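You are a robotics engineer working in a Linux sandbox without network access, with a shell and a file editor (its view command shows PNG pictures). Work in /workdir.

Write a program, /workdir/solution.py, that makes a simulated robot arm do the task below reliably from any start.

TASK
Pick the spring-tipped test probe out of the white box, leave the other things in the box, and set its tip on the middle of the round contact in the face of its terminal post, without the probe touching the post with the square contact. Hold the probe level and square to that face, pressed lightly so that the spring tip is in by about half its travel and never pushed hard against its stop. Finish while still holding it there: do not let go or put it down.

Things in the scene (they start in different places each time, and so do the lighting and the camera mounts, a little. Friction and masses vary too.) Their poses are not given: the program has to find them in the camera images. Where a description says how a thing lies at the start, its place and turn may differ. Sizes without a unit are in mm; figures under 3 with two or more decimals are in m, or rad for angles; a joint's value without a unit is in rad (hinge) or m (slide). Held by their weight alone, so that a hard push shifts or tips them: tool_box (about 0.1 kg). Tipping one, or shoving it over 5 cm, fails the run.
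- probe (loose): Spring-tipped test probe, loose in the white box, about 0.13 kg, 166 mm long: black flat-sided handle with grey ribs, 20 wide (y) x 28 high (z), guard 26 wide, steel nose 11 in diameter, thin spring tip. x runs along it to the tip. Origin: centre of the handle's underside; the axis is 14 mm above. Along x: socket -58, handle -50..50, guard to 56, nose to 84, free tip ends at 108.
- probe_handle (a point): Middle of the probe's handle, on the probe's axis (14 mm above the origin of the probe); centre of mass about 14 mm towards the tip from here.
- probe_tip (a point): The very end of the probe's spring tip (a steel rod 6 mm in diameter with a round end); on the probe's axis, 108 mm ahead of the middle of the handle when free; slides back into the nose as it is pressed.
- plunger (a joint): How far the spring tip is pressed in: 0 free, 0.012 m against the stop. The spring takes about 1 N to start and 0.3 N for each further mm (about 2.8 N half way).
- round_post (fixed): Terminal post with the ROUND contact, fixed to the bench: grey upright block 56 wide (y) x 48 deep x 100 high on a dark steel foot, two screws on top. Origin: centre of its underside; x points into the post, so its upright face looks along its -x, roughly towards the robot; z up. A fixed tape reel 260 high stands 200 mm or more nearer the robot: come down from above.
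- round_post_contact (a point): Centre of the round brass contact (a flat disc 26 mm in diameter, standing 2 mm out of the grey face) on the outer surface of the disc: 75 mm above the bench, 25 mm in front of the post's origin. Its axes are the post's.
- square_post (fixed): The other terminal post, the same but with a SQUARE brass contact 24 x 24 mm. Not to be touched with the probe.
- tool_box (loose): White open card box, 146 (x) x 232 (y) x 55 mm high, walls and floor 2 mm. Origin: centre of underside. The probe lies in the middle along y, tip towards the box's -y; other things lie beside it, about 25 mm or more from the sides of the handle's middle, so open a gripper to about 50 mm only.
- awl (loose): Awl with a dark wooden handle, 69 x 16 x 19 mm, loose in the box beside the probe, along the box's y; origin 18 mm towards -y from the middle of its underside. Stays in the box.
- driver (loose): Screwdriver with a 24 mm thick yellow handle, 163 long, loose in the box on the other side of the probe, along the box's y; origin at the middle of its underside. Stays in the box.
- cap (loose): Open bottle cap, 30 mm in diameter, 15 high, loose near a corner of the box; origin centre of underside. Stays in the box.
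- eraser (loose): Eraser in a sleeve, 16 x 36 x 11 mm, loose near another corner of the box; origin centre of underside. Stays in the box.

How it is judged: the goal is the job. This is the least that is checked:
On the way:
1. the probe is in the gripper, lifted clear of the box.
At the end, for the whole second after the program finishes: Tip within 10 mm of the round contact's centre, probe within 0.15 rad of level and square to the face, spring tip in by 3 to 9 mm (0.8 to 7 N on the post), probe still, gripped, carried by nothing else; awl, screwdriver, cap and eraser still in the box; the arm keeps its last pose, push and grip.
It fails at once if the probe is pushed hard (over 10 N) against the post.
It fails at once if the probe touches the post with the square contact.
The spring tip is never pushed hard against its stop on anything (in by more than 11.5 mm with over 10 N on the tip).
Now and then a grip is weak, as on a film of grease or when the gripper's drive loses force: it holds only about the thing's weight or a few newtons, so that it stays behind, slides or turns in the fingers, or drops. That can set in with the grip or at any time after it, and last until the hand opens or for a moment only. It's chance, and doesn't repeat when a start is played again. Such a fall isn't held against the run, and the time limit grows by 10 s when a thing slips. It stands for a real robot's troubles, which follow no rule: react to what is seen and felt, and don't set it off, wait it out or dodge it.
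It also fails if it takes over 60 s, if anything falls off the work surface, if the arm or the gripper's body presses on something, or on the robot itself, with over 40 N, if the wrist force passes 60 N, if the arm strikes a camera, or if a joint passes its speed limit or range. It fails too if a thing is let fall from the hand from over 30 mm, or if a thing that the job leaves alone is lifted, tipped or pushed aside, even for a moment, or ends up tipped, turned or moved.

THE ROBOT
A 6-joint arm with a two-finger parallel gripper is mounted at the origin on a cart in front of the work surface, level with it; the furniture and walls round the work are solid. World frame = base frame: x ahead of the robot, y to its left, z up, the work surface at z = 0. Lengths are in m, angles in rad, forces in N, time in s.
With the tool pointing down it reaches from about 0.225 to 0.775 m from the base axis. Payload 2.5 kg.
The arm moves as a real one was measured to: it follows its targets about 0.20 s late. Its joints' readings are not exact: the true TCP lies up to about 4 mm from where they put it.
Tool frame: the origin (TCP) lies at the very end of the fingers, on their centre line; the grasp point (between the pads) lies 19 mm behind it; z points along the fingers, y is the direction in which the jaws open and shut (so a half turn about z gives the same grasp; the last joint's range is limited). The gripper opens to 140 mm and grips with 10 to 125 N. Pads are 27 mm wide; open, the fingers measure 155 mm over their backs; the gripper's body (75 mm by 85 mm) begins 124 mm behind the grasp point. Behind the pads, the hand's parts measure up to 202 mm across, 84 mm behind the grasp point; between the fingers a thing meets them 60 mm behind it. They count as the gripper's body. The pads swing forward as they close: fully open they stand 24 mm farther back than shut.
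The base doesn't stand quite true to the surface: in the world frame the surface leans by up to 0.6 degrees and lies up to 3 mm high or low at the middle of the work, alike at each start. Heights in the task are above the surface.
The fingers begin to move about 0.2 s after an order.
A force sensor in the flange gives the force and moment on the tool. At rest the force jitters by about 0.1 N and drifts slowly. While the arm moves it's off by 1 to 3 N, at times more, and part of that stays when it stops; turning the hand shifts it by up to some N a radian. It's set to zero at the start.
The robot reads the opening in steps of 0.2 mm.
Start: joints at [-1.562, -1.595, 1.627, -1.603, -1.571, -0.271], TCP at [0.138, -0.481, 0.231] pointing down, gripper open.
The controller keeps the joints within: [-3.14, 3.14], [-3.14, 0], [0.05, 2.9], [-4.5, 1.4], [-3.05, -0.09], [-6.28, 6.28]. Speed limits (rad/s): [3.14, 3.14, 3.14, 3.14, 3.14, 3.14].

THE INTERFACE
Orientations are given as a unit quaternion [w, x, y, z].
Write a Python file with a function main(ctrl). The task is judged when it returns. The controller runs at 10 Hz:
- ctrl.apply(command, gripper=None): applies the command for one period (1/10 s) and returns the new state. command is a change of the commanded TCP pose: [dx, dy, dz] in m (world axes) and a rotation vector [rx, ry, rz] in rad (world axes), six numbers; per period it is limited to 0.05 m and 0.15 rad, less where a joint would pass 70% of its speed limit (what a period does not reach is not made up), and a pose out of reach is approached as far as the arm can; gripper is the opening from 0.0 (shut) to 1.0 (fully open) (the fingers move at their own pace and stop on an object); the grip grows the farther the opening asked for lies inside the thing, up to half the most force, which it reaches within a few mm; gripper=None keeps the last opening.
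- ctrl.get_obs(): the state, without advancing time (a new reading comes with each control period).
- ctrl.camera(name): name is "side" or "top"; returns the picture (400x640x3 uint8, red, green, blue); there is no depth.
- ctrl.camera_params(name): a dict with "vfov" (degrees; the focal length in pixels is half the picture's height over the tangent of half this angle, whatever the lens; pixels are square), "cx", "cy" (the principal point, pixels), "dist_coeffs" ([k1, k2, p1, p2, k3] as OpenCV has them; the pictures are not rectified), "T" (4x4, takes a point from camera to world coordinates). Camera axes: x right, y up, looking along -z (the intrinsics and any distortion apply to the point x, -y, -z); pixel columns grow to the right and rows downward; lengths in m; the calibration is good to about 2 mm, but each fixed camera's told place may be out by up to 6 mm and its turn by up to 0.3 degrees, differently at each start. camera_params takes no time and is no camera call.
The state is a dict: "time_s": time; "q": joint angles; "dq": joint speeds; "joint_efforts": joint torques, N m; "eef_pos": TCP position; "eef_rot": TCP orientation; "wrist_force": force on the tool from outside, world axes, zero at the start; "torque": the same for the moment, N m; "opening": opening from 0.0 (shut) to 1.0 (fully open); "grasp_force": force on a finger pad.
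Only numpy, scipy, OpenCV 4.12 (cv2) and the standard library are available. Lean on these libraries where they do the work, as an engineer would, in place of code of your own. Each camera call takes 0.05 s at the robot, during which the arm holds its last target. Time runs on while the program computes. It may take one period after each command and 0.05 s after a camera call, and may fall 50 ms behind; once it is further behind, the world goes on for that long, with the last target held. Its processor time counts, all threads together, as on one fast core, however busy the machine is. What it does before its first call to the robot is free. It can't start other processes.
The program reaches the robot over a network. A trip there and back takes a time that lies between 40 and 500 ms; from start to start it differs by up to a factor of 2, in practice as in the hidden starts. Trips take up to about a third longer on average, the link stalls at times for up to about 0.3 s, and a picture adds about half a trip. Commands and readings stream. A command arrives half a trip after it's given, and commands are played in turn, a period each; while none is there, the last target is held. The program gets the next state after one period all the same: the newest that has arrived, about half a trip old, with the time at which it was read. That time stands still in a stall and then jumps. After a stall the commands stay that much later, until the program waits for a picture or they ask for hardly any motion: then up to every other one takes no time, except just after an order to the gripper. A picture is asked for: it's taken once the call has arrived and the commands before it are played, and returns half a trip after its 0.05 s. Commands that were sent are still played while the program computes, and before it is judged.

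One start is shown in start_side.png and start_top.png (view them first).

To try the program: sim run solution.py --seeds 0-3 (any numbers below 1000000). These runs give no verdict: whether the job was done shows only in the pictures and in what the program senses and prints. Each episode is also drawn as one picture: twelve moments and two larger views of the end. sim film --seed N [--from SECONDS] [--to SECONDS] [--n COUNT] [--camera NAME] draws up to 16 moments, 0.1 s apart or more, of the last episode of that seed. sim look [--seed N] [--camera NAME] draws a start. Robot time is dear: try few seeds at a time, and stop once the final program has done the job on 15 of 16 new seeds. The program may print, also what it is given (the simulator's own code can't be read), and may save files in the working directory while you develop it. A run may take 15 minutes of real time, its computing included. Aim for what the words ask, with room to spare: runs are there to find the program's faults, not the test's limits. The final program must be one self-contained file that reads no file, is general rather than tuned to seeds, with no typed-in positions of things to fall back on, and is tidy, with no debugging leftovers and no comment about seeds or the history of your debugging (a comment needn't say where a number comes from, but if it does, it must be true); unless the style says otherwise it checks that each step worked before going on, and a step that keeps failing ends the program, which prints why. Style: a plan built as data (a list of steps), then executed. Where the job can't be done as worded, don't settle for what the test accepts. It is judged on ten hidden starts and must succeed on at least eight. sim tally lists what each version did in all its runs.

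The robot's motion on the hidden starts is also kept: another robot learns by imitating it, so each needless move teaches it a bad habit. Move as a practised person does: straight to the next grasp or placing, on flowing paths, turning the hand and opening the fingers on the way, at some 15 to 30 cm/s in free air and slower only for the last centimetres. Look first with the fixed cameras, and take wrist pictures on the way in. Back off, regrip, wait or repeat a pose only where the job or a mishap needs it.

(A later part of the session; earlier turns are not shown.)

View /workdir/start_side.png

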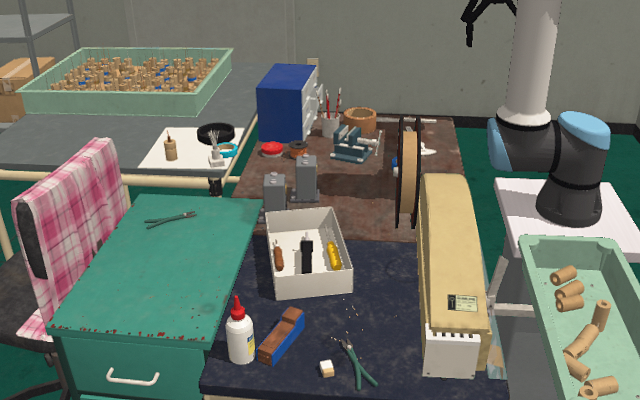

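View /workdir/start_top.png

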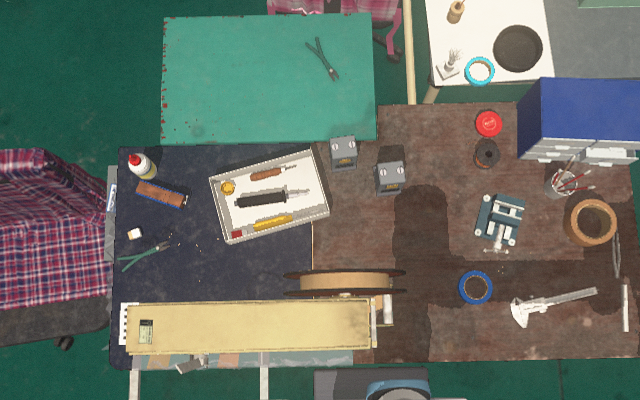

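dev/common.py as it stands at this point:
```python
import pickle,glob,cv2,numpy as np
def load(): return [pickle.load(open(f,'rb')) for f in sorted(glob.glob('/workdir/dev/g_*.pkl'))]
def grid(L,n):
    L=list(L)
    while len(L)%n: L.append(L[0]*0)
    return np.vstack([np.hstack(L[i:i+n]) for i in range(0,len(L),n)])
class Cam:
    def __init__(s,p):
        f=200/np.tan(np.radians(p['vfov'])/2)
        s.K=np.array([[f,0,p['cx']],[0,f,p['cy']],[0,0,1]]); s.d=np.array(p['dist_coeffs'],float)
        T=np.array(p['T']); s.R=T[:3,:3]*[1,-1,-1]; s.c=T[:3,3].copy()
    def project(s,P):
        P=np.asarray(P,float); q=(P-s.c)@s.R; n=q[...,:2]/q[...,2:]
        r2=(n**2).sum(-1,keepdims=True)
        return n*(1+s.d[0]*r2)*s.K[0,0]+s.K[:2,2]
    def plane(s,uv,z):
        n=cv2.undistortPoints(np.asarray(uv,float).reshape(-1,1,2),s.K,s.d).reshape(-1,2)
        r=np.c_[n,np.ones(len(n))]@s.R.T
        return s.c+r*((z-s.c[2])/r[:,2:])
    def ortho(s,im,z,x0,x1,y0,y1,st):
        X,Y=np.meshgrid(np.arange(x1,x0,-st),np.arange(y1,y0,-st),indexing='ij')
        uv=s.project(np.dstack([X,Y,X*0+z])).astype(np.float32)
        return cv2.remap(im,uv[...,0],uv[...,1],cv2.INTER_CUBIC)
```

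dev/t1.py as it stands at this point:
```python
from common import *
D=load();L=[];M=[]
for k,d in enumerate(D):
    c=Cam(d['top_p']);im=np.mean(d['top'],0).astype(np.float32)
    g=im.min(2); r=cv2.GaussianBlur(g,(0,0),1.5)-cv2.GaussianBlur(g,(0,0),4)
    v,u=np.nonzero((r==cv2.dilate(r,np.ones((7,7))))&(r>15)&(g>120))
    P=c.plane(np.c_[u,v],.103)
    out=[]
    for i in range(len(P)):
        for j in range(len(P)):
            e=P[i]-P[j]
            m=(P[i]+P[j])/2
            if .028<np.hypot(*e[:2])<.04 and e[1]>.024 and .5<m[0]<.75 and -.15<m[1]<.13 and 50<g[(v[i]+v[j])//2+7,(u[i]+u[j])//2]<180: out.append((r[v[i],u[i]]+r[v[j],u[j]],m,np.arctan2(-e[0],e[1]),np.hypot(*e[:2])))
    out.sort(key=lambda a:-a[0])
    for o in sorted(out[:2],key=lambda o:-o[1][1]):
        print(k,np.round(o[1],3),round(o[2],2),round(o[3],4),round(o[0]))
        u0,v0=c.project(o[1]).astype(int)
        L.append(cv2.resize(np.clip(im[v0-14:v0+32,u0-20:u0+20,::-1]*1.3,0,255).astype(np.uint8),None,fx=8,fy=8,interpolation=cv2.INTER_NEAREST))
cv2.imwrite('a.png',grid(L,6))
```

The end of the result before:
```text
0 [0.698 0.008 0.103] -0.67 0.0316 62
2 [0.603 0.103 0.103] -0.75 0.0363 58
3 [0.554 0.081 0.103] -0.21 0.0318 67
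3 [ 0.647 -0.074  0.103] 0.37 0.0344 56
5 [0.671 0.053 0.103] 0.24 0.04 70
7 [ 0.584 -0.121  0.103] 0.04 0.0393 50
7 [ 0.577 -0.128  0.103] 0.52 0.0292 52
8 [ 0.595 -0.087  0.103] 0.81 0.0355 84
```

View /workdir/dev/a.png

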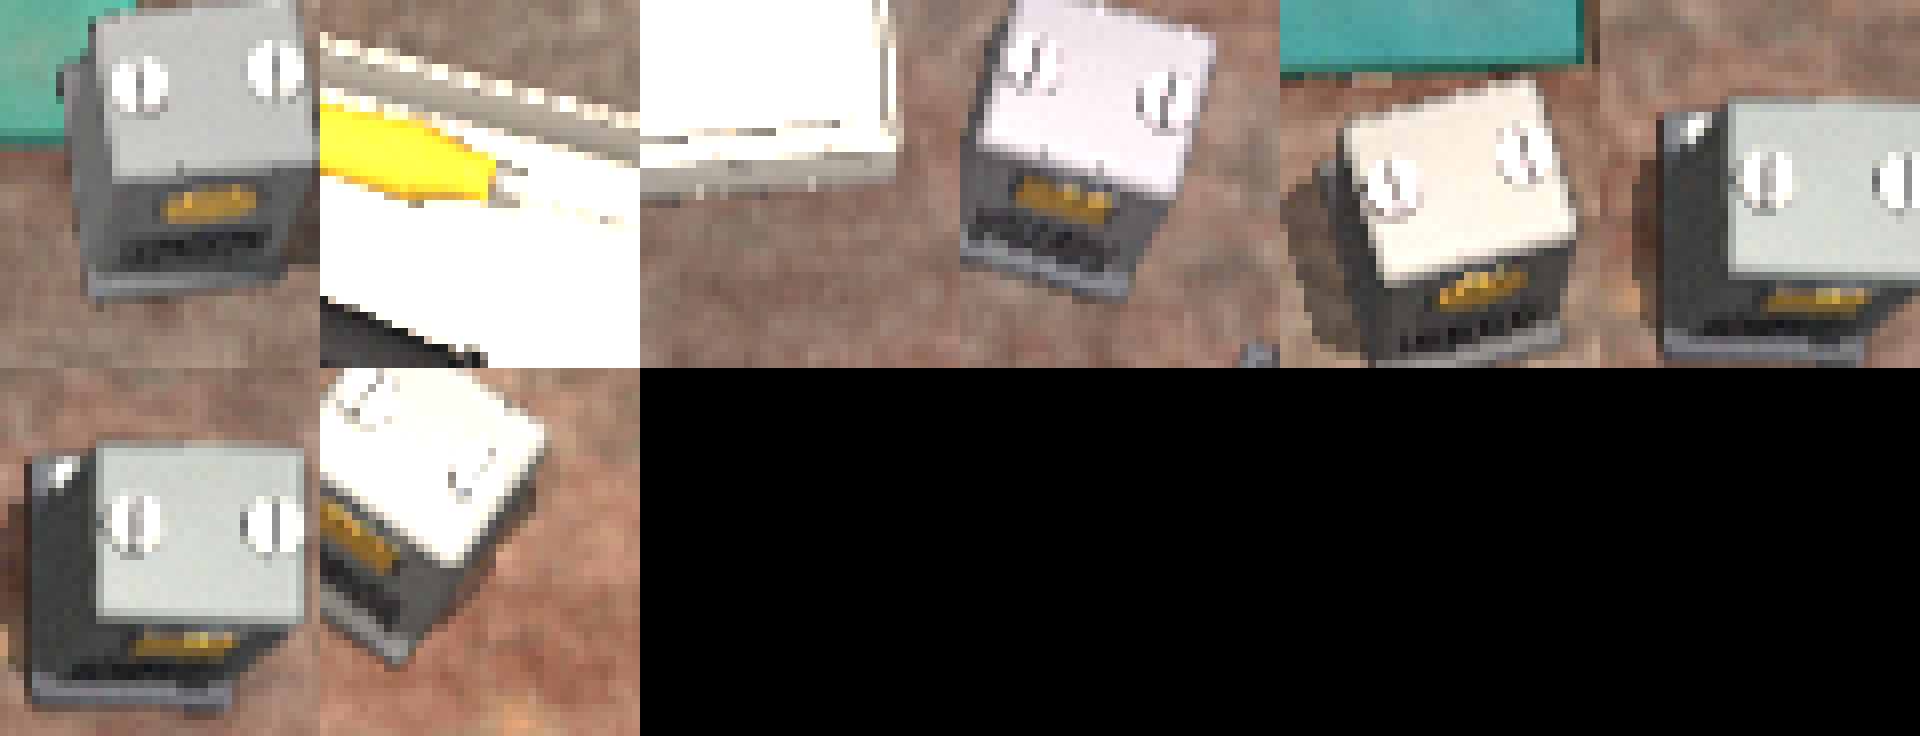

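```bash
cd /workdir/dev; cat > t1.py <<'E'
from common import *
D=load();L=[];M=[]
def Rz(a): return np.array([[np.cos(a),-np.sin(a),0],[np.sin(a),np.cos(a),0],[0,0,1]])
for k,d in enumerate(D):
    c=Cam(d['top_p']);im=np.mean(d['top'],0).astype(np.float32)
    st=.002
    o=c.ortho(im,.1,.42,.80,-.25,.25,st)
    f=o.min(2)-1.0*(o.max(2)-o.min(2))
    best=None
    for a in np.arange(-.7,.71,.07):
        g=np.arange(20,-21,-1)*st; X,Y=np.meshgrid(g,g,indexing='ij')
        x=X*np.cos(a)+Y*np.sin(a); y=-X*np.sin(a)+Y*np.cos(a)
        t=((abs(x)<.024)&(abs(y)<.028))*1.+.7*(np.hypot(x-.003,abs(y)-.017)<.007)
        s=cv2.matchTemplate(f,t.astype(np.float32),cv2.TM_CCOEFF_NORMED)
        if best is None: best=s;A=s*0+a
        A[s>best]=a;best=np.maximum(best,s)
    R=[]
    for n in range(3):
        i,j=np.unravel_index(best.argmax(),best.shape)
        R.append((.8-(i+20)*st,.25-(j+20)*st,A[i,j],best[i,j])); best[max(0,i-20):i+20,max(0,j-20):j+20]=0
    print(k,np.round(R,3).tolist())
    for r in sorted(R[:2],key=lambda r:-r[1]):
        u0,v0=c.project(np.array([r[0],r[1],0])+Rz(r[2])@[-.025,0,.075]).astype(int)
        L.append(cv2.resize(np.clip(im[v0-9:v0+9,u0-12:u0+13,::-1]*1.5,0,255).astype(np.uint8),None,fx=12,fy=12,interpolation=cv2.INTER_NEAREST))
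cv2.imwrite('a.png',grid(L,6))
E
python3 t1.py
```

View /workdir/dev/a.png

```text
0 [[0.698, -0.108, -0.35, 0.897], [0.706, 0.0, 0.14, 0.875], [0.548, 0.182, -0.35, 0.502]]
1 [[0.584, 0.054, -0.21, 0.911], [0.578, -0.048, 0.42, 0.867], [0.536, 0.208, 0.35, 0.631]]
2 [[0.692, -0.022, -0.21, 0.905], [0.602, -0.148, 0.0, 0.878], [0.53, 0.202, -0.7, 0.602]]
3 [[0.564, -0.134, -0.28, 0.891], [0.656, -0.068, -0.28, 0.886], [0.566, 0.09, 0.14, 0.586]]
4 [[0.576, -0.114, 0.49, 0.908], [0.686, -0.062, -0.14, 0.896], [0.498, 0.154, -0.28, 0.576]]
5 [[0.628, -0.144, 0.14, 0.898], [0.656, 0.05, 0.21, 0.897], [0.524, 0.206, -0.14, 0.566]]
6 [[0.682, -0.03, -0.07, 0.911], [0.576, -0.02, -0.21, 0.91], [0.478, 0.132, -0.07, 0.577]]
7 [[0.648, -0.036, 0.0, 0.913], [0.566, -0.138, -0.07, 0.892], [0.576, 0.208, -0.7, 0.533]]
8 [[0.61, -0.072, -0.7, 0.914], [0.7, -0.152, 0.0, 0.909], [0.57, 0.112, 0.21, 0.589]]
9 [[0.724, -0.046, -0.14, 0.898], [0.564, -0.082, 0.28, 0.895], [0.502, 0.142, 0.21, 0.54]]
10 [[0.674, 0.028, -0.07, 0.899], [0.654, -0.078, 0.14, 0.89], [0.574, 0.096, -0.28, 0.584]]
11 [[0.56, -0.02, -0.21, 0.9], [0.684, -0.046, 0.21, 0.878], [0.552, 0.078, -0.35, 0.544]]
```

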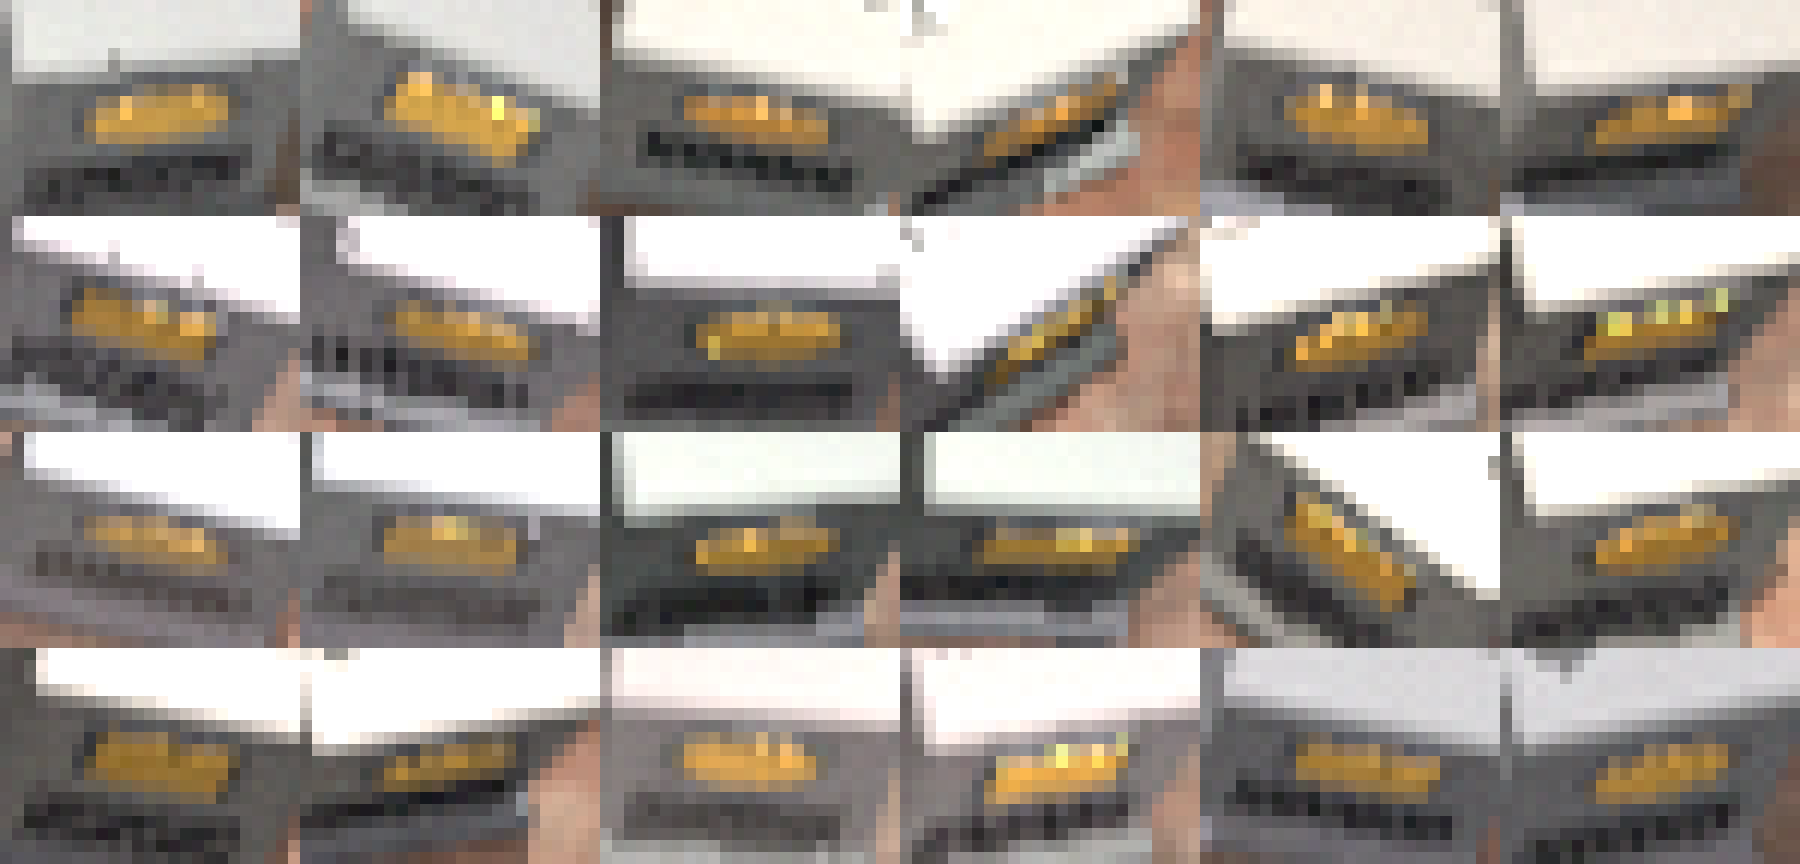

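```bash
cd /workdir/dev; cat > vis.py <<'E'
import cv2
import numpy as np
from scipy.optimize import least_squares
from scipy.spatial.transform import Rotation as Rot

def rz(a):
    return Rot.from_euler('z',a).as_matrix()

class Camera:
    def __init__(self, p):
        f = 200 / np.tan(np.radians(p["vfov"]) / 2)
        self.K = np.array([[f, 0, p["cx"]], [0, f, p["cy"]], [0, 0, 1]])
        self.dist = np.array(p["dist_coeffs"], float)
        T = np.array(p["T"], float)
        self.R, self.pos = T[:3, :3] * [1, -1, -1], T[:3, 3].copy()
    def project(self, pts):
        q = (np.asarray(pts, float) - self.pos) @ self.R
        x, y = q[..., 0] / q[..., 2], q[..., 1] / q[..., 2]
        k1, k2, p1, p2, k3 = self.dist
        r2 = x * x + y * y
        s = 1 + r2 * (k1 + r2 * (k2 + r2 * k3))
        u = x * s + 2 * p1 * x * y + p2 * (r2 + 2 * x * x)
        v = y * s + 2 * p2 * x * y + p1 * (r2 + 2 * y * y)
        return np.stack([u, v], -1) * self.K[0, 0] + self.K[:2, 2]

def sample(img, uv):
    uv=uv.astype(np.float32)
    return cv2.remap(img, uv[...,0], uv[...,1], cv2.INTER_LINEAR, borderMode=cv2.BORDER_REPLICATE)

def seg(a,b,n):
    a,b=np.array(a,float),np.array(b,float)
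    t=np.linspace(.12,.88,n)[:,None]
    return np.hstack([a+t*(b-a), np.tile((b-a)/np.linalg.norm(b-a),(n,1))])

def find_edges(cam,img,pts,dirs,reach):
    uv=cam.project(pts); t=cam.project(pts+1e-3*dirs)-uv
    n=np.c_[-t[:,1],t[:,0]]/np.linalg.norm(t,axis=1)[:,None]
    s=np.arange(-reach,reach+.01,.25)
    line=uv[:,None]+s[:,None]*n[:,None]
    g=np.linalg.norm(sample(img,line+.7*n[:,None])-sample(img,line-.7*n[:,None]),axis=2)
    w=np.clip(g-.6*g.max(1,keepdims=True),0,None)*(abs(s-s[g.argmax(1)][:,None])<1.3)+1e-9
    return uv+((w@s)/w.sum(1))[:,None]*n,n,g.max(1)

def fit_post(cam,img,pose):
    c=[(-.024,-.028,.1),(.024,-.028,.1),(.024,.028,.1),(-.024,.028,.1)]
    E=np.vstack([seg(c[i],c[i-1],16) for i in range(4)])
    pose=np.r_[pose,1,1]
    def place(p): return (E[:,:3]*[p[3],p[4],1])@rz(p[2]).T+[p[0],p[1],0]
    for reach in (2.5,1.5,1.5):
        uv,n,g=find_edges(cam,img,place(pose),E[:,3:]@rz(pose[2]).T,reach)
        r=least_squares(lambda p:((cam.project(place(p))-uv)*n).sum(1),pose,loss='soft_l1',f_scale=.4,x_scale=[.001,.001,.03,.03,.03])
        pose=r.x
    return pose,np.std(r.fun)

def contact_misfit(cam,img,pose,shape,dbg=None):
    if shape=='round':
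        a=np.linspace(0,2*np.pi,32,endpoint=False); o=.013*np.c_[np.cos(a),np.sin(a)]
    else: o=.012*np.array([[1,1],[1,-1],[-1,-1],[-1,1.]])
    P=np.vstack([np.c_[np.full(len(o),x),o+[0,.075]] for x in(-.025,-.024)])
    uv=cam.project(P@rz(pose[2]).T+[pose[0],pose[1],0])
    u0,v0=np.round(uv.mean(0)).astype(int)-12
    pat=img[v0:v0+25,u0:u0+25]
    y=(pat[...,0]+pat[...,1])/2-pat[...,2]
    F=np.array([[-.024,-.024,.05],[-.024,.024,.05],[-.024,.024,.1],[-.024,-.024,.1]])
    S=8
    def draw(uv):
        m=np.zeros((25*S,25*S),np.uint8)
        cv2.fillConvexPoly(m,cv2.convexHull(np.round((((uv-[u0,v0])+.5)*S-.5)*16).astype(np.int32)),255,cv2.LINE_8,4)
        return m.astype(np.float32)/255
    m=draw(uv)
    mask=cv2.resize(cv2.dilate(m,cv2.getStructuringElement(cv2.MORPH_ELLIPSE,(4*S+1,4*S+1))),(25,25),interpolation=cv2.INTER_AREA)>.3
    return y,m,mask
E
cat > t2.py <<'E'
from common import *
from vis import *
D=load();L=[]
def posts(c,im):
    st=.002
    o=c.ortho(im,.1,.42,.80,-.25,.25,st)
    f=o.min(2)-1.0*(o.max(2)-o.min(2))
    best=None
    for a in np.arange(-.8,.81,.08):
        g=np.arange(20,-21,-1)*st; X,Y=np.meshgrid(g,g,indexing='ij')
        x=X*np.cos(a)+Y*np.sin(a); y=-X*np.sin(a)+Y*np.cos(a)
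        t=((abs(x)<.024)&(abs(y)<.028))*1.+.7*(np.hypot(x-.003,abs(y)-.017)<.007)
        s=cv2.matchTemplate(f,t.astype(np.float32),cv2.TM_CCOEFF_NORMED)
        if best is None: best=s;A=s*0+a
        A[s>best]=a;best=np.maximum(best,s)
    R=[]
    for n in range(2):
        i,j=np.unravel_index(best.argmax(),best.shape)
        R.append((.8-(i+20)*st,.25-(j+20)*st,A[i,j])); best[max(0,i-20):i+20,max(0,j-20):j+20]=0
    return sorted(R,key=lambda r:-r[1])
if __name__=='__main__':
  PP=[]
  for k,d in enumerate(D):
    c=Cam(d['top_p']);im=np.mean(d['top'],0).astype(np.float32);cam=Camera(d['top_p']);PP.append([])
    for p in posts(c,im):
        q,r=fit_post(cam,im,p);print(k,q.round(4),round(r,2));PP[-1].append(q)
        # face rectified
        Y,Z=np.meshgrid(np.arange(.035,-.035,-.0005),np.arange(.115,.035,-.0005))
        for cm,i2 in((cam,im),(Camera(d['side_p']),d['side'][0].astype(np.float32))):
            uv=cm.project(np.dstack([Y*0-.025,Y,Z])@rz(q[2]).T+[q[0],q[1],0])
            f=np.clip(sample(i2,uv)*1.5,0,255).astype(np.uint8)[...,::-1].copy()
            cv2.circle(f,(70,80),26,(0,0,255),1)
            L.append(f)
  cv2.imwrite('a.png',grid(L,12));pickle.dump(PP,open('pp.pkl','wb'))
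E
python3 t2.py
```

View /workdir/dev/a.png

```text
0 [ 7.070e-01 -9.000e-04  1.107e-01  9.518e-01  9.459e-01] 0.37
0 [ 0.6979 -0.1086 -0.3548  0.95    0.9453] 0.35
1 [ 0.5844  0.0543 -0.2105  0.9424  0.9306] 0.29
1 [ 0.5789 -0.0482  0.3885  0.9375  0.9397] 0.37
2 [ 0.6921 -0.0218 -0.2336  0.9471  0.9411] 0.29
2 [ 0.6024 -0.1477  0.0944  0.9509  0.9493] 0.26
3 [ 0.6569 -0.0666 -0.2947  0.9406  0.9352] 0.26
3 [ 0.5631 -0.134  -0.279   0.9358  0.9423] 0.23
4 [ 0.6849 -0.0616 -0.1083  0.9331  0.9415] 0.37
4 [ 0.5761 -0.1138  0.4987  0.9307  0.9467] 0.37
5 [0.6556 0.0496 0.2141 0.9467 0.9386] 0.32
5 [ 0.628  -0.1437  0.1536  0.9322  0.9368] 0.37
6 [ 0.5769 -0.0196 -0.2199  0.9402  0.9399] 0.14
6 [ 0.6828 -0.0299 -0.0991  0.9392  0.9402] 0.17
7 [ 0.6476 -0.0358  0.0709  0.938   0.9415] 0.31
7 [ 0.566  -0.1369 -0.036   0.942   0.9369] 0.33
8 [ 0.6093 -0.0721 -0.7329  0.938   0.9439] 0.15
8 [ 0.6996 -0.1513  0.063   0.9488  0.9503] 0.28
9 [ 0.7248 -0.0465 -0.1183  0.9325  0.9333] 0.32
9 [ 0.564  -0.0807  0.2494  0.9388  0.9438] 0.25
10 [ 0.6744  0.0278 -0.0975  0.9425  0.9448] 0.29
10 [ 0.6538 -0.0775  0.1447  0.9324  0.941 ] 0.31
11 [ 0.5607 -0.0197 -0.1705  0.9429  0.9323] 0.4
11 [ 0.6832 -0.0461  0.2184  0.9402  0.9432] 0.37
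```

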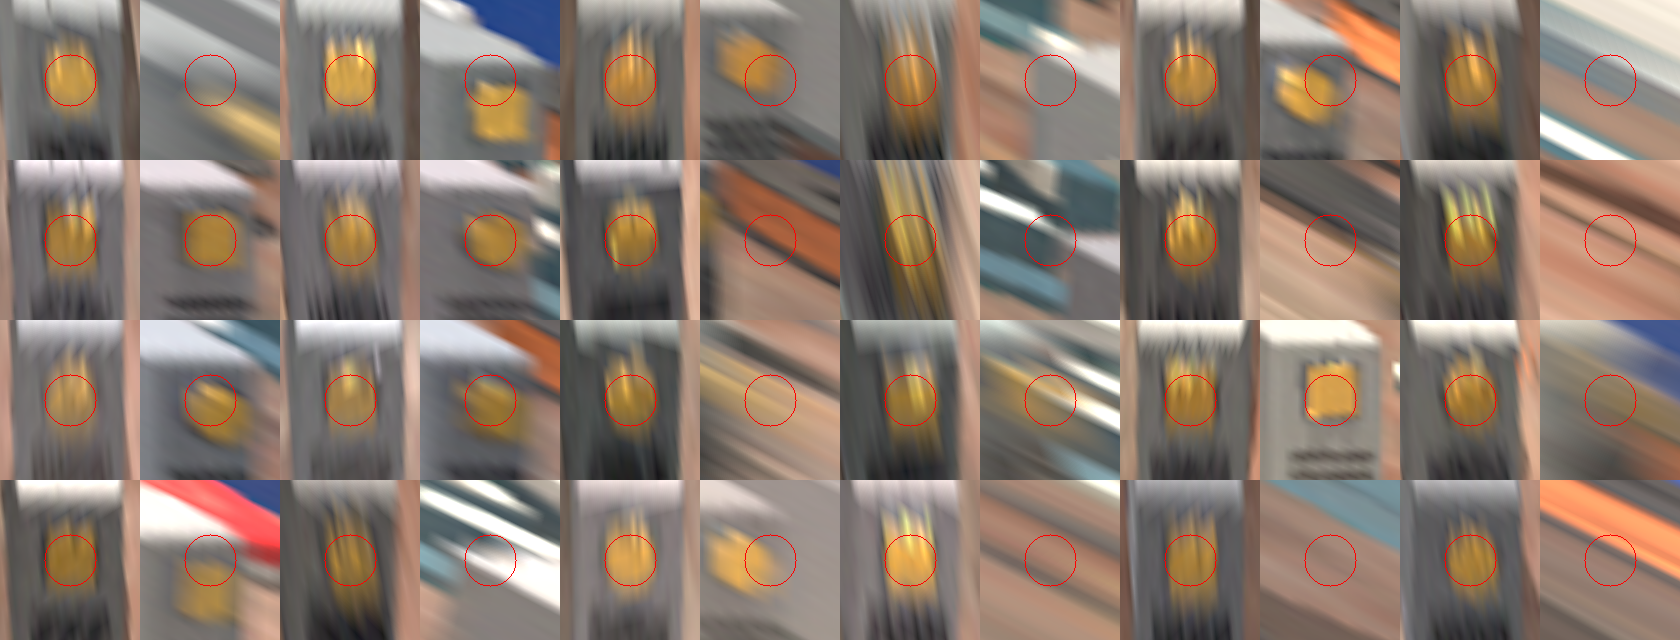

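```bash
cd /workdir/dev; cat > t3.py <<'E'
from common import *
from vis import *
import time
from scipy.special import ndtr
D=load();PP=pickle.load(open('pp.pkl','rb'))
truth=[0,0,0,1,0,0,0,0,1,1,0,1]
def misfit(cam,img,pose,shape,sig,mode,back=-.023):
    if shape=='round':
        a=np.linspace(0,2*np.pi,32,endpoint=False); o=.013*np.c_[np.cos(a),np.sin(a)]
    else: o=.012*np.array([[1,1],[1,-1],[-1,-1],[-1,1.]])
    P=np.vstack([np.c_[np.full(len(o),x),o+[0,.075]] for x in(-.025,back)])
    uv=cam.project(P@rz(pose[2]).T+[pose[0],pose[1],0])
    o0=np.round(uv.mean(0)).astype(int)-12
    pat=img[o0[1]:o0[1]+25,o0[0]:o0[0]+25]
    y=(pat[...,0]+pat[...,1])/2-pat[...,2]
    if mode==1: y=y/((pat[...,0]+pat[...,1])/2+20)*100
    S=8
    def draw(uv):
        m=np.zeros((25*S,25*S),np.uint8)
        cv2.fillConvexPoly(m,cv2.convexHull(np.round((((uv-o0)+.5)*S-.5)*16).astype(np.int32)),255,cv2.LINE_8,4)
        return m.astype(np.float32)/255
    m=cv2.GaussianBlur(draw(uv),(0,0),sig*S); fr=cv2.GaussianBlur(draw(uv[:len(o)]),(0,0),sig*S)
    Q=np.array([[-.024,a*.019,.075+b*.02] for a in(-1,1) for b in (-1,1)])
    q=cam.project(Q@rz(pose[2]).T+[pose[0],pose[1],0])
    mk=cv2.dilate(draw(q),np.ones((2*S+1,2*S+1)))[S//2::S,S//2::S]>.5
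    v,u=np.nonzero(mk);yy=y[v,u]
    def res(s):
        g=np.c_[(u+s[0]+.5)*S-.5,(v+s[1]+.5)*S-.5][None]
        from scipy.ndimage import map_coordinates as mc
        a=mc(m,g[0].T[::-1],order=1);b=mc(fr,g[0].T[::-1],order=1)
        A=np.c_[a,a*0+1] if mode!=2 else np.c_[a,a-b,a*0+1]
        x=np.linalg.lstsq(A,yy,rcond=None)[0]
        return (A@x-yy)/(np.percentile(yy,92)-np.percentile(yy,20))
    r=least_squares(res,[.01,.01],diff_step=None,x_scale=1,jac=lambda s:np.c_[[(res(s+e)-res(s-e))/.1 for e in np.eye(2)*.05]].T,loss='soft_l1',f_scale=.1,ftol=1e-3)
    return r.cost,r.x
if __name__=='__main__':
  for mode in(0,1,2):
   for sig in(.45,.6):
    for back in (-.023,-.024):
     out=[];sh=[];cs=[]
     for k,d in enumerate(D):
      im=np.mean(d['top'],0).astype(np.float32);cam=Camera(d['top_p'])
      r=[[misfit(cam,im,p,s,sig,mode,back) for s in('round','square')] for p in PP[k]]
      t=truth[k]
      out.append((r[t][1][0]-r[t][0][0],r[1-t][0][0]-r[1-t][1][0]));sh+=[r[t][0][1],r[1-t][1][1]];cs+=[r[t][0][0],r[1-t][1][0]]
     out=np.array(out);print(mode,sig,back,'cost',np.mean(cs).round(3),'shift',np.mean(sh,0).round(2),np.std(sh,0).round(2),'\n  ',out[:,0].round(2),'\n  ',out[:,1].round(2),'min/mean',(out.sum(1).min()/out.sum(1).mean()).round(2))
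E
python3 t3.py
```

```text
0 0.45 -0.023 cost 0.567 shift [-0.28 -0.28] [0.26 0.2 ] 
   [0.23 0.16 0.26 0.2  0.23 0.22 0.17 0.24 0.35 0.19 0.21 0.25] 
   [ 0.25 -0.08  0.12  0.16  0.01  0.09 -0.12  0.02  0.22  0.08 -0.01  0.05] min/mean 0.17
0 0.45 -0.024 cost 0.47 shift [-0.26 -0.09] [0.23 0.19] 
   [0.19 0.13 0.24 0.15 0.17 0.17 0.13 0.19 0.27 0.1  0.18 0.22] 
   [ 0.39 -0.05  0.11  0.25  0.05  0.17 -0.03  0.05  0.29  0.19  0.08  0.12] min/mean 0.28
0 0.6 -0.023 cost 0.603 shift [-0.27 -0.28] [0.26 0.2 ] 
   [0.22 0.15 0.24 0.2  0.22 0.2  0.15 0.22 0.32 0.18 0.2  0.24] 
   [ 0.23 -0.08  0.09  0.12  0.01  0.07 -0.11  0.    0.18  0.06 -0.01  0.03] min/mean 0.17
0 0.6 -0.024 cost 0.475 shift [-0.26 -0.08] [0.23 0.19] 
   [0.18 0.14 0.21 0.17 0.18 0.17 0.14 0.18 0.26 0.12 0.17 0.22] 
   [ 0.34 -0.06  0.1   0.2   0.04  0.14 -0.03  0.05  0.24  0.16  0.07  0.09] min/mean 0.29
1 0.45 -0.023 cost 0.423 shift [-0.25 -0.37] [0.23 0.17] 
   [0.28 0.18 0.3  0.2  0.25 0.25 0.21 0.24 0.35 0.17 0.24 0.26] 
   [ 0.26 -0.04  0.14  0.19  0.07  0.11 -0.11  0.09  0.25  0.15  0.02  0.09] min/mean 0.3
1 0.45 -0.024 cost 0.384 shift [-0.23 -0.19] [0.19 0.15] 
   [0.16 0.1  0.25 0.13 0.18 0.15 0.14 0.17 0.27 0.06 0.17 0.22] 
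   [0.38 0.02 0.14 0.27 0.09 0.15 0.02 0.12 0.32 0.26 0.11 0.17] min/mean 0.34
1 0.6 -0.023 cost 0.456 shift [-0.24 -0.37] [0.24 0.17] 
   [0.26 0.16 0.27 0.19 0.24 0.22 0.19 0.22 0.32 0.18 0.22 0.25] 
   [ 0.23 -0.04  0.12  0.14  0.07  0.09 -0.09  0.07  0.2   0.12  0.02  0.07] min/mean 0.32
1 0.6 -0.024 cost 0.379 shift [-0.23 -0.18] [0.19 0.15] 
   [0.15 0.11 0.21 0.15 0.18 0.14 0.14 0.16 0.24 0.09 0.15 0.21] 
   [ 0.33 -0.01  0.14  0.22  0.1   0.14  0.01  0.11  0.26  0.22  0.1   0.14] min/mean 0.33
2 0.45 -0.023 cost 0.471 shift [-0.26 -0.04] [0.24 0.17] 
   [0.17 0.08 0.19 0.12 0.14 0.15 0.09 0.17 0.24 0.09 0.15 0.17] 
   [ 0.31 -0.04  0.12  0.19  0.02  0.13 -0.03  0.08  0.22  0.19  0.11  0.1 ] min/mean 0.14
2 0.45 -0.024 cost 0.457 shift [-0.26 -0.04] [0.23 0.18] 
   [0.15 0.11 0.2  0.12 0.14 0.18 0.13 0.16 0.25 0.08 0.16 0.17] 
   [ 0.36 -0.04  0.11  0.24  0.05  0.16 -0.03  0.08  0.3   0.2   0.11  0.11] min/mean 0.25
2 0.6 -0.023 cost 0.478 shift [-0.25  0.06] [0.22 0.19] 
   [0.11 0.07 0.15 0.09 0.13 0.1  0.08 0.12 0.19 0.06 0.13 0.13] 
   [ 0.27 -0.04  0.09  0.16  0.09  0.13 -0.02  0.07  0.17  0.18  0.12  0.08] min/mean 0.12
2 0.6 -0.024 cost 0.458 shift [-0.25 -0.  ] [0.22 0.18] 
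   [0.12 0.09 0.16 0.11 0.14 0.15 0.1  0.13 0.22 0.07 0.13 0.13] 
   [ 0.3  -0.05  0.1   0.19  0.04  0.13 -0.04  0.07  0.24  0.17  0.1   0.08] min/mean 0.18
```

```bash
cd /workdir/dev; cat > t4.py <<'E'
from common import *
from vis import *
D=load();PP=pickle.load(open('pp.pkl','rb'))
L=[]
for k in (0,5,9):
    d=D[k];c=Cam(d['top_p']);s=Cam(d['side_p'])
    print(k,[ (c.plane([[u,v]],z)[0].round(3)) for u,v,z in [(345,270,.26)]])
d=D[0];c=Cam(d['top_p']);s=Cam(d['side_p'])
a=d['top'][0][...,::-1].copy();b=d['side'][0][...,::-1].copy()
a=cv2.resize(a,None,fx=2.5,fy=2.5);b=cv2.resize(b,None,fx=2.5,fy=2.5)
t=np.linspace(0,6.3,60)
for x in(.335,.375):
  P=np.c_[t*0+x,.085+.11*np.cos(t),.15+.11*np.sin(t)]
  for im,cm in((a,c),(b,s)):
    cv2.polylines(im,[((cm.project(P)+.5)*2.5).astype(np.int32)],0,(0,255,0),1)
cv2.imwrite('a.png',np.vstack([a,b]))
E
python3 t4.py
```

View /workdir/dev/a.png

```text
0 [array([0.409, 0.094, 0.26 ])]
5 [array([0.394, 0.082, 0.26 ])]
9 [array([0.4  , 0.083, 0.26 ])]
```

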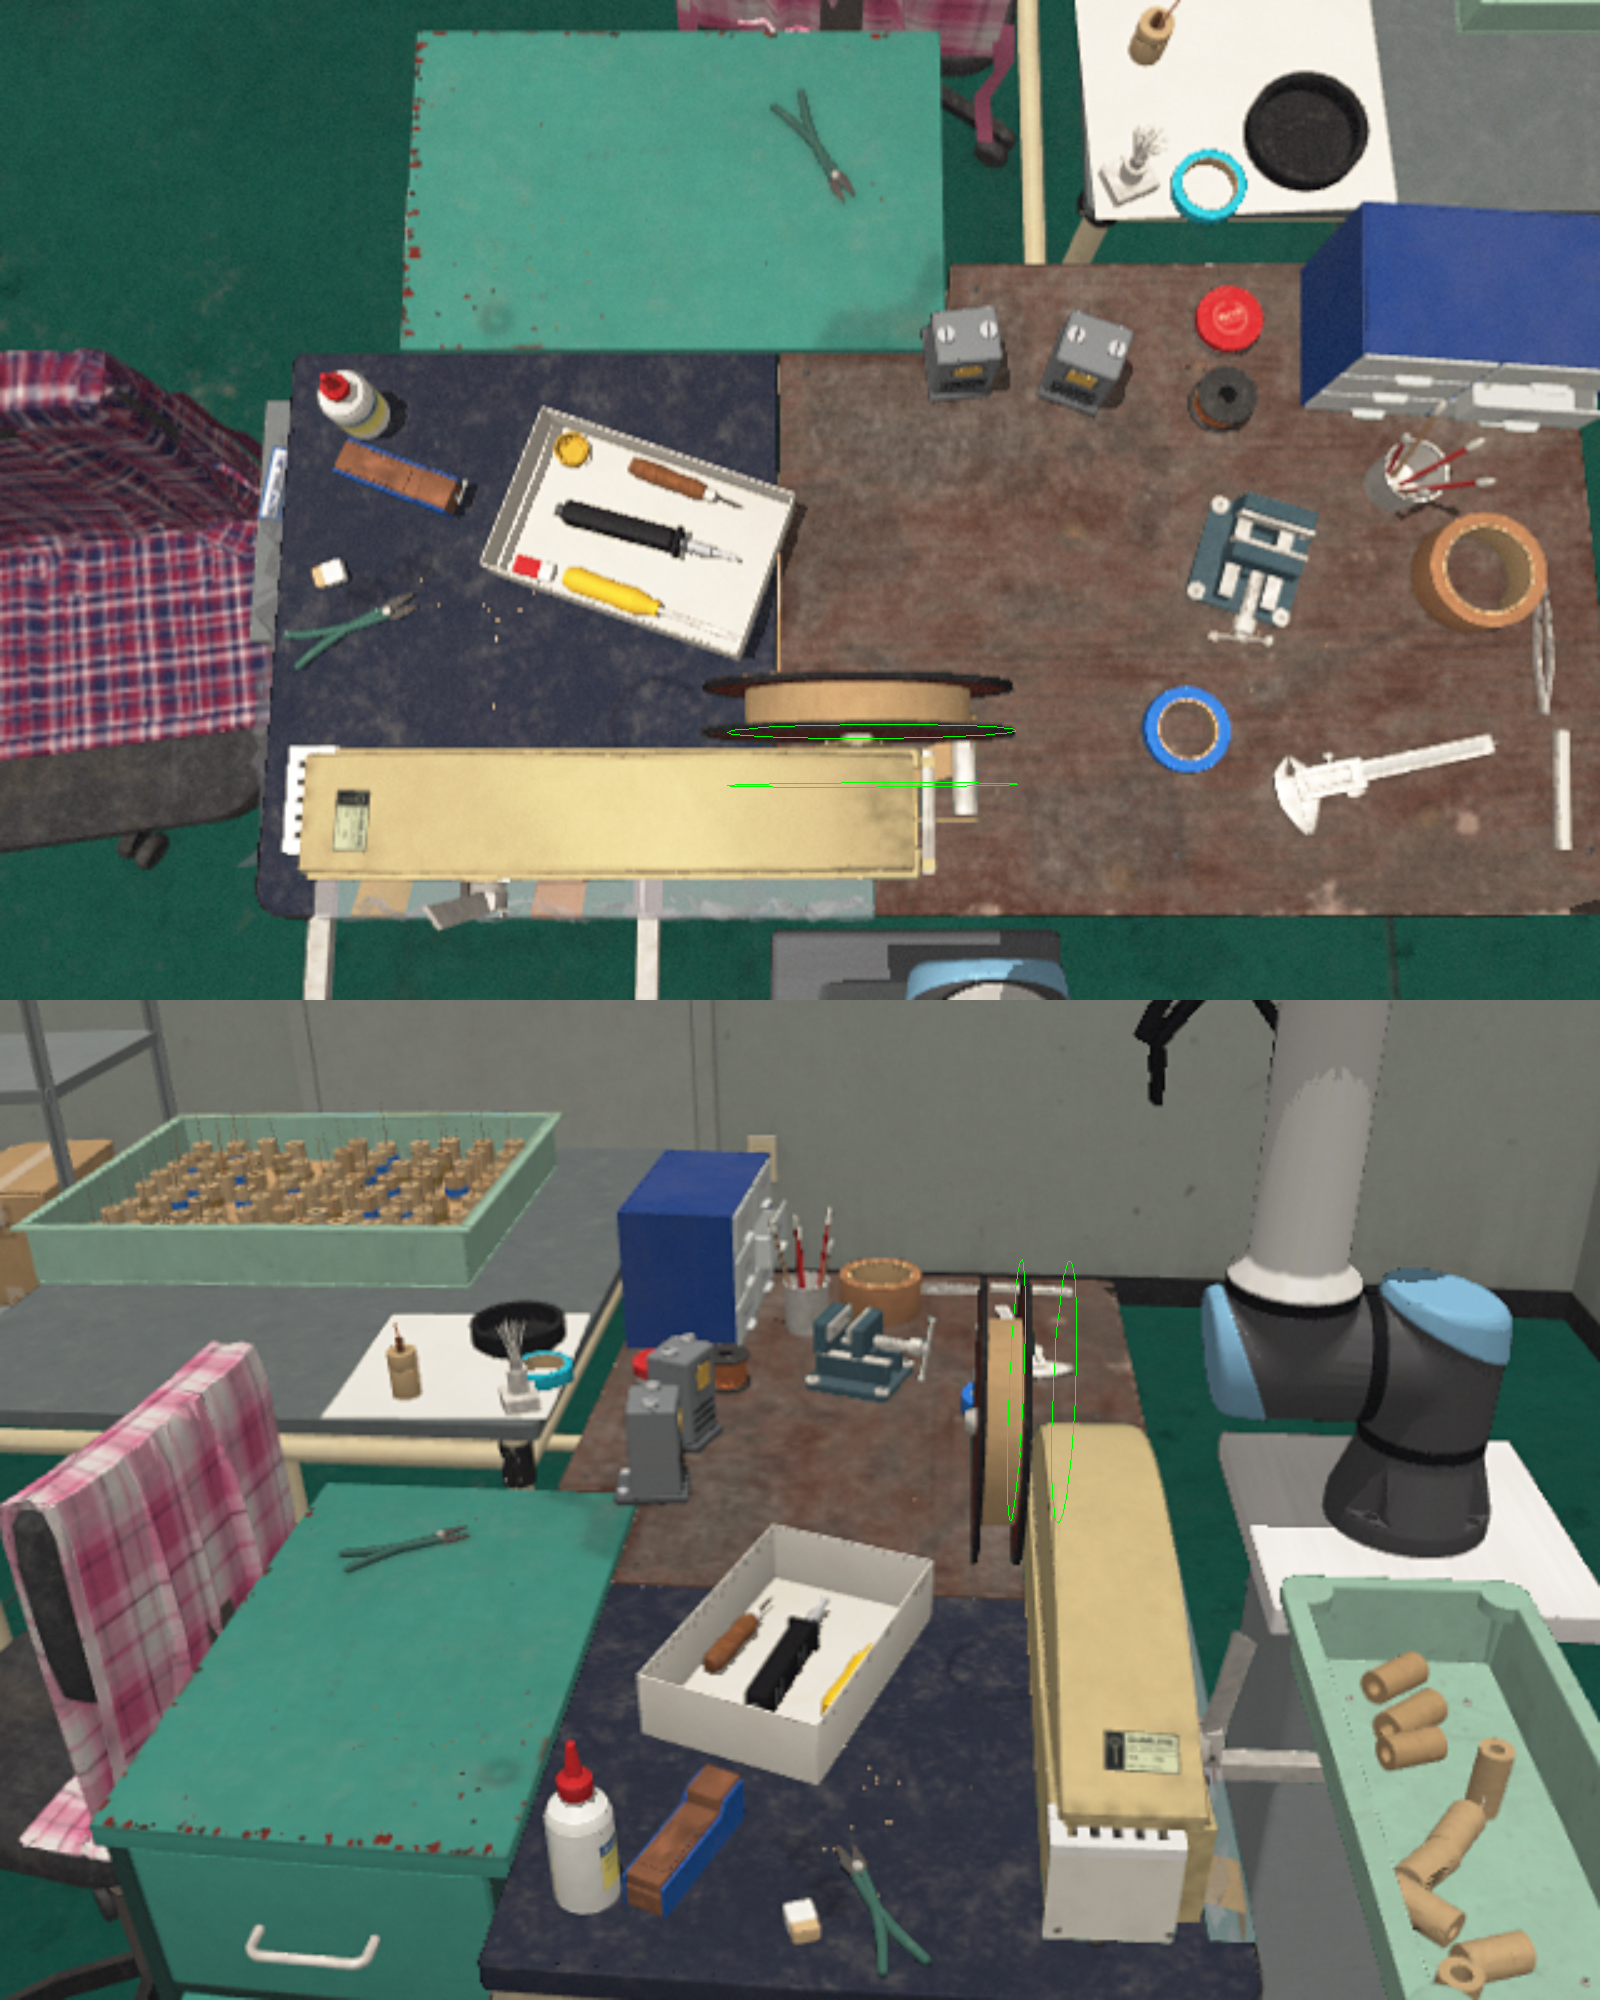

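```bash
cd /workdir/dev; cat > t4.py <<'E'
from common import *
from vis import *
D=load();PP=pickle.load(open('pp.pkl','rb'))
truth=[0,0,0,1,0,0,0,0,1,1,0,1]
L=[]
for k,d in enumerate(D):
    c=Cam(d['top_p'])
    o=c.ortho(d['top'][0],.13,.3,.77,-.22,.26,.001)[...,::-1].copy()
    px=lambda P:np.round(np.c_[(.26-P[:,1])*1e3,(.77-P[:,0])*1e3]).astype(np.int32)
    for i,p in enumerate(PP[k]):
        T=lambda Q:px(np.array(Q)@rz(p[2])[:2,:2].T+p[:2])
        cv2.polylines(o,[T([[-.023,-.028],[.023,-.028],[.023,.028],[-.023,.028]])],1,(0,0,255),1)
        cv2.polylines(o,[T([[-.025,0],[-.077,-.013],[-.191,-.01],[-.191,.01],[-.077,.013]])],1,(0,255,0) if i==truth[k] else (255,0,255),1)
    for x in(.35,.4): cv2.line(o,(0,int(770-x*1e3)),(30,int(770-x*1e3)),(255,255,255))
    L.append(o)
cv2.imwrite('a.png',grid(L,4))
E
python3 t4.py
```

View /workdir/dev/a.png

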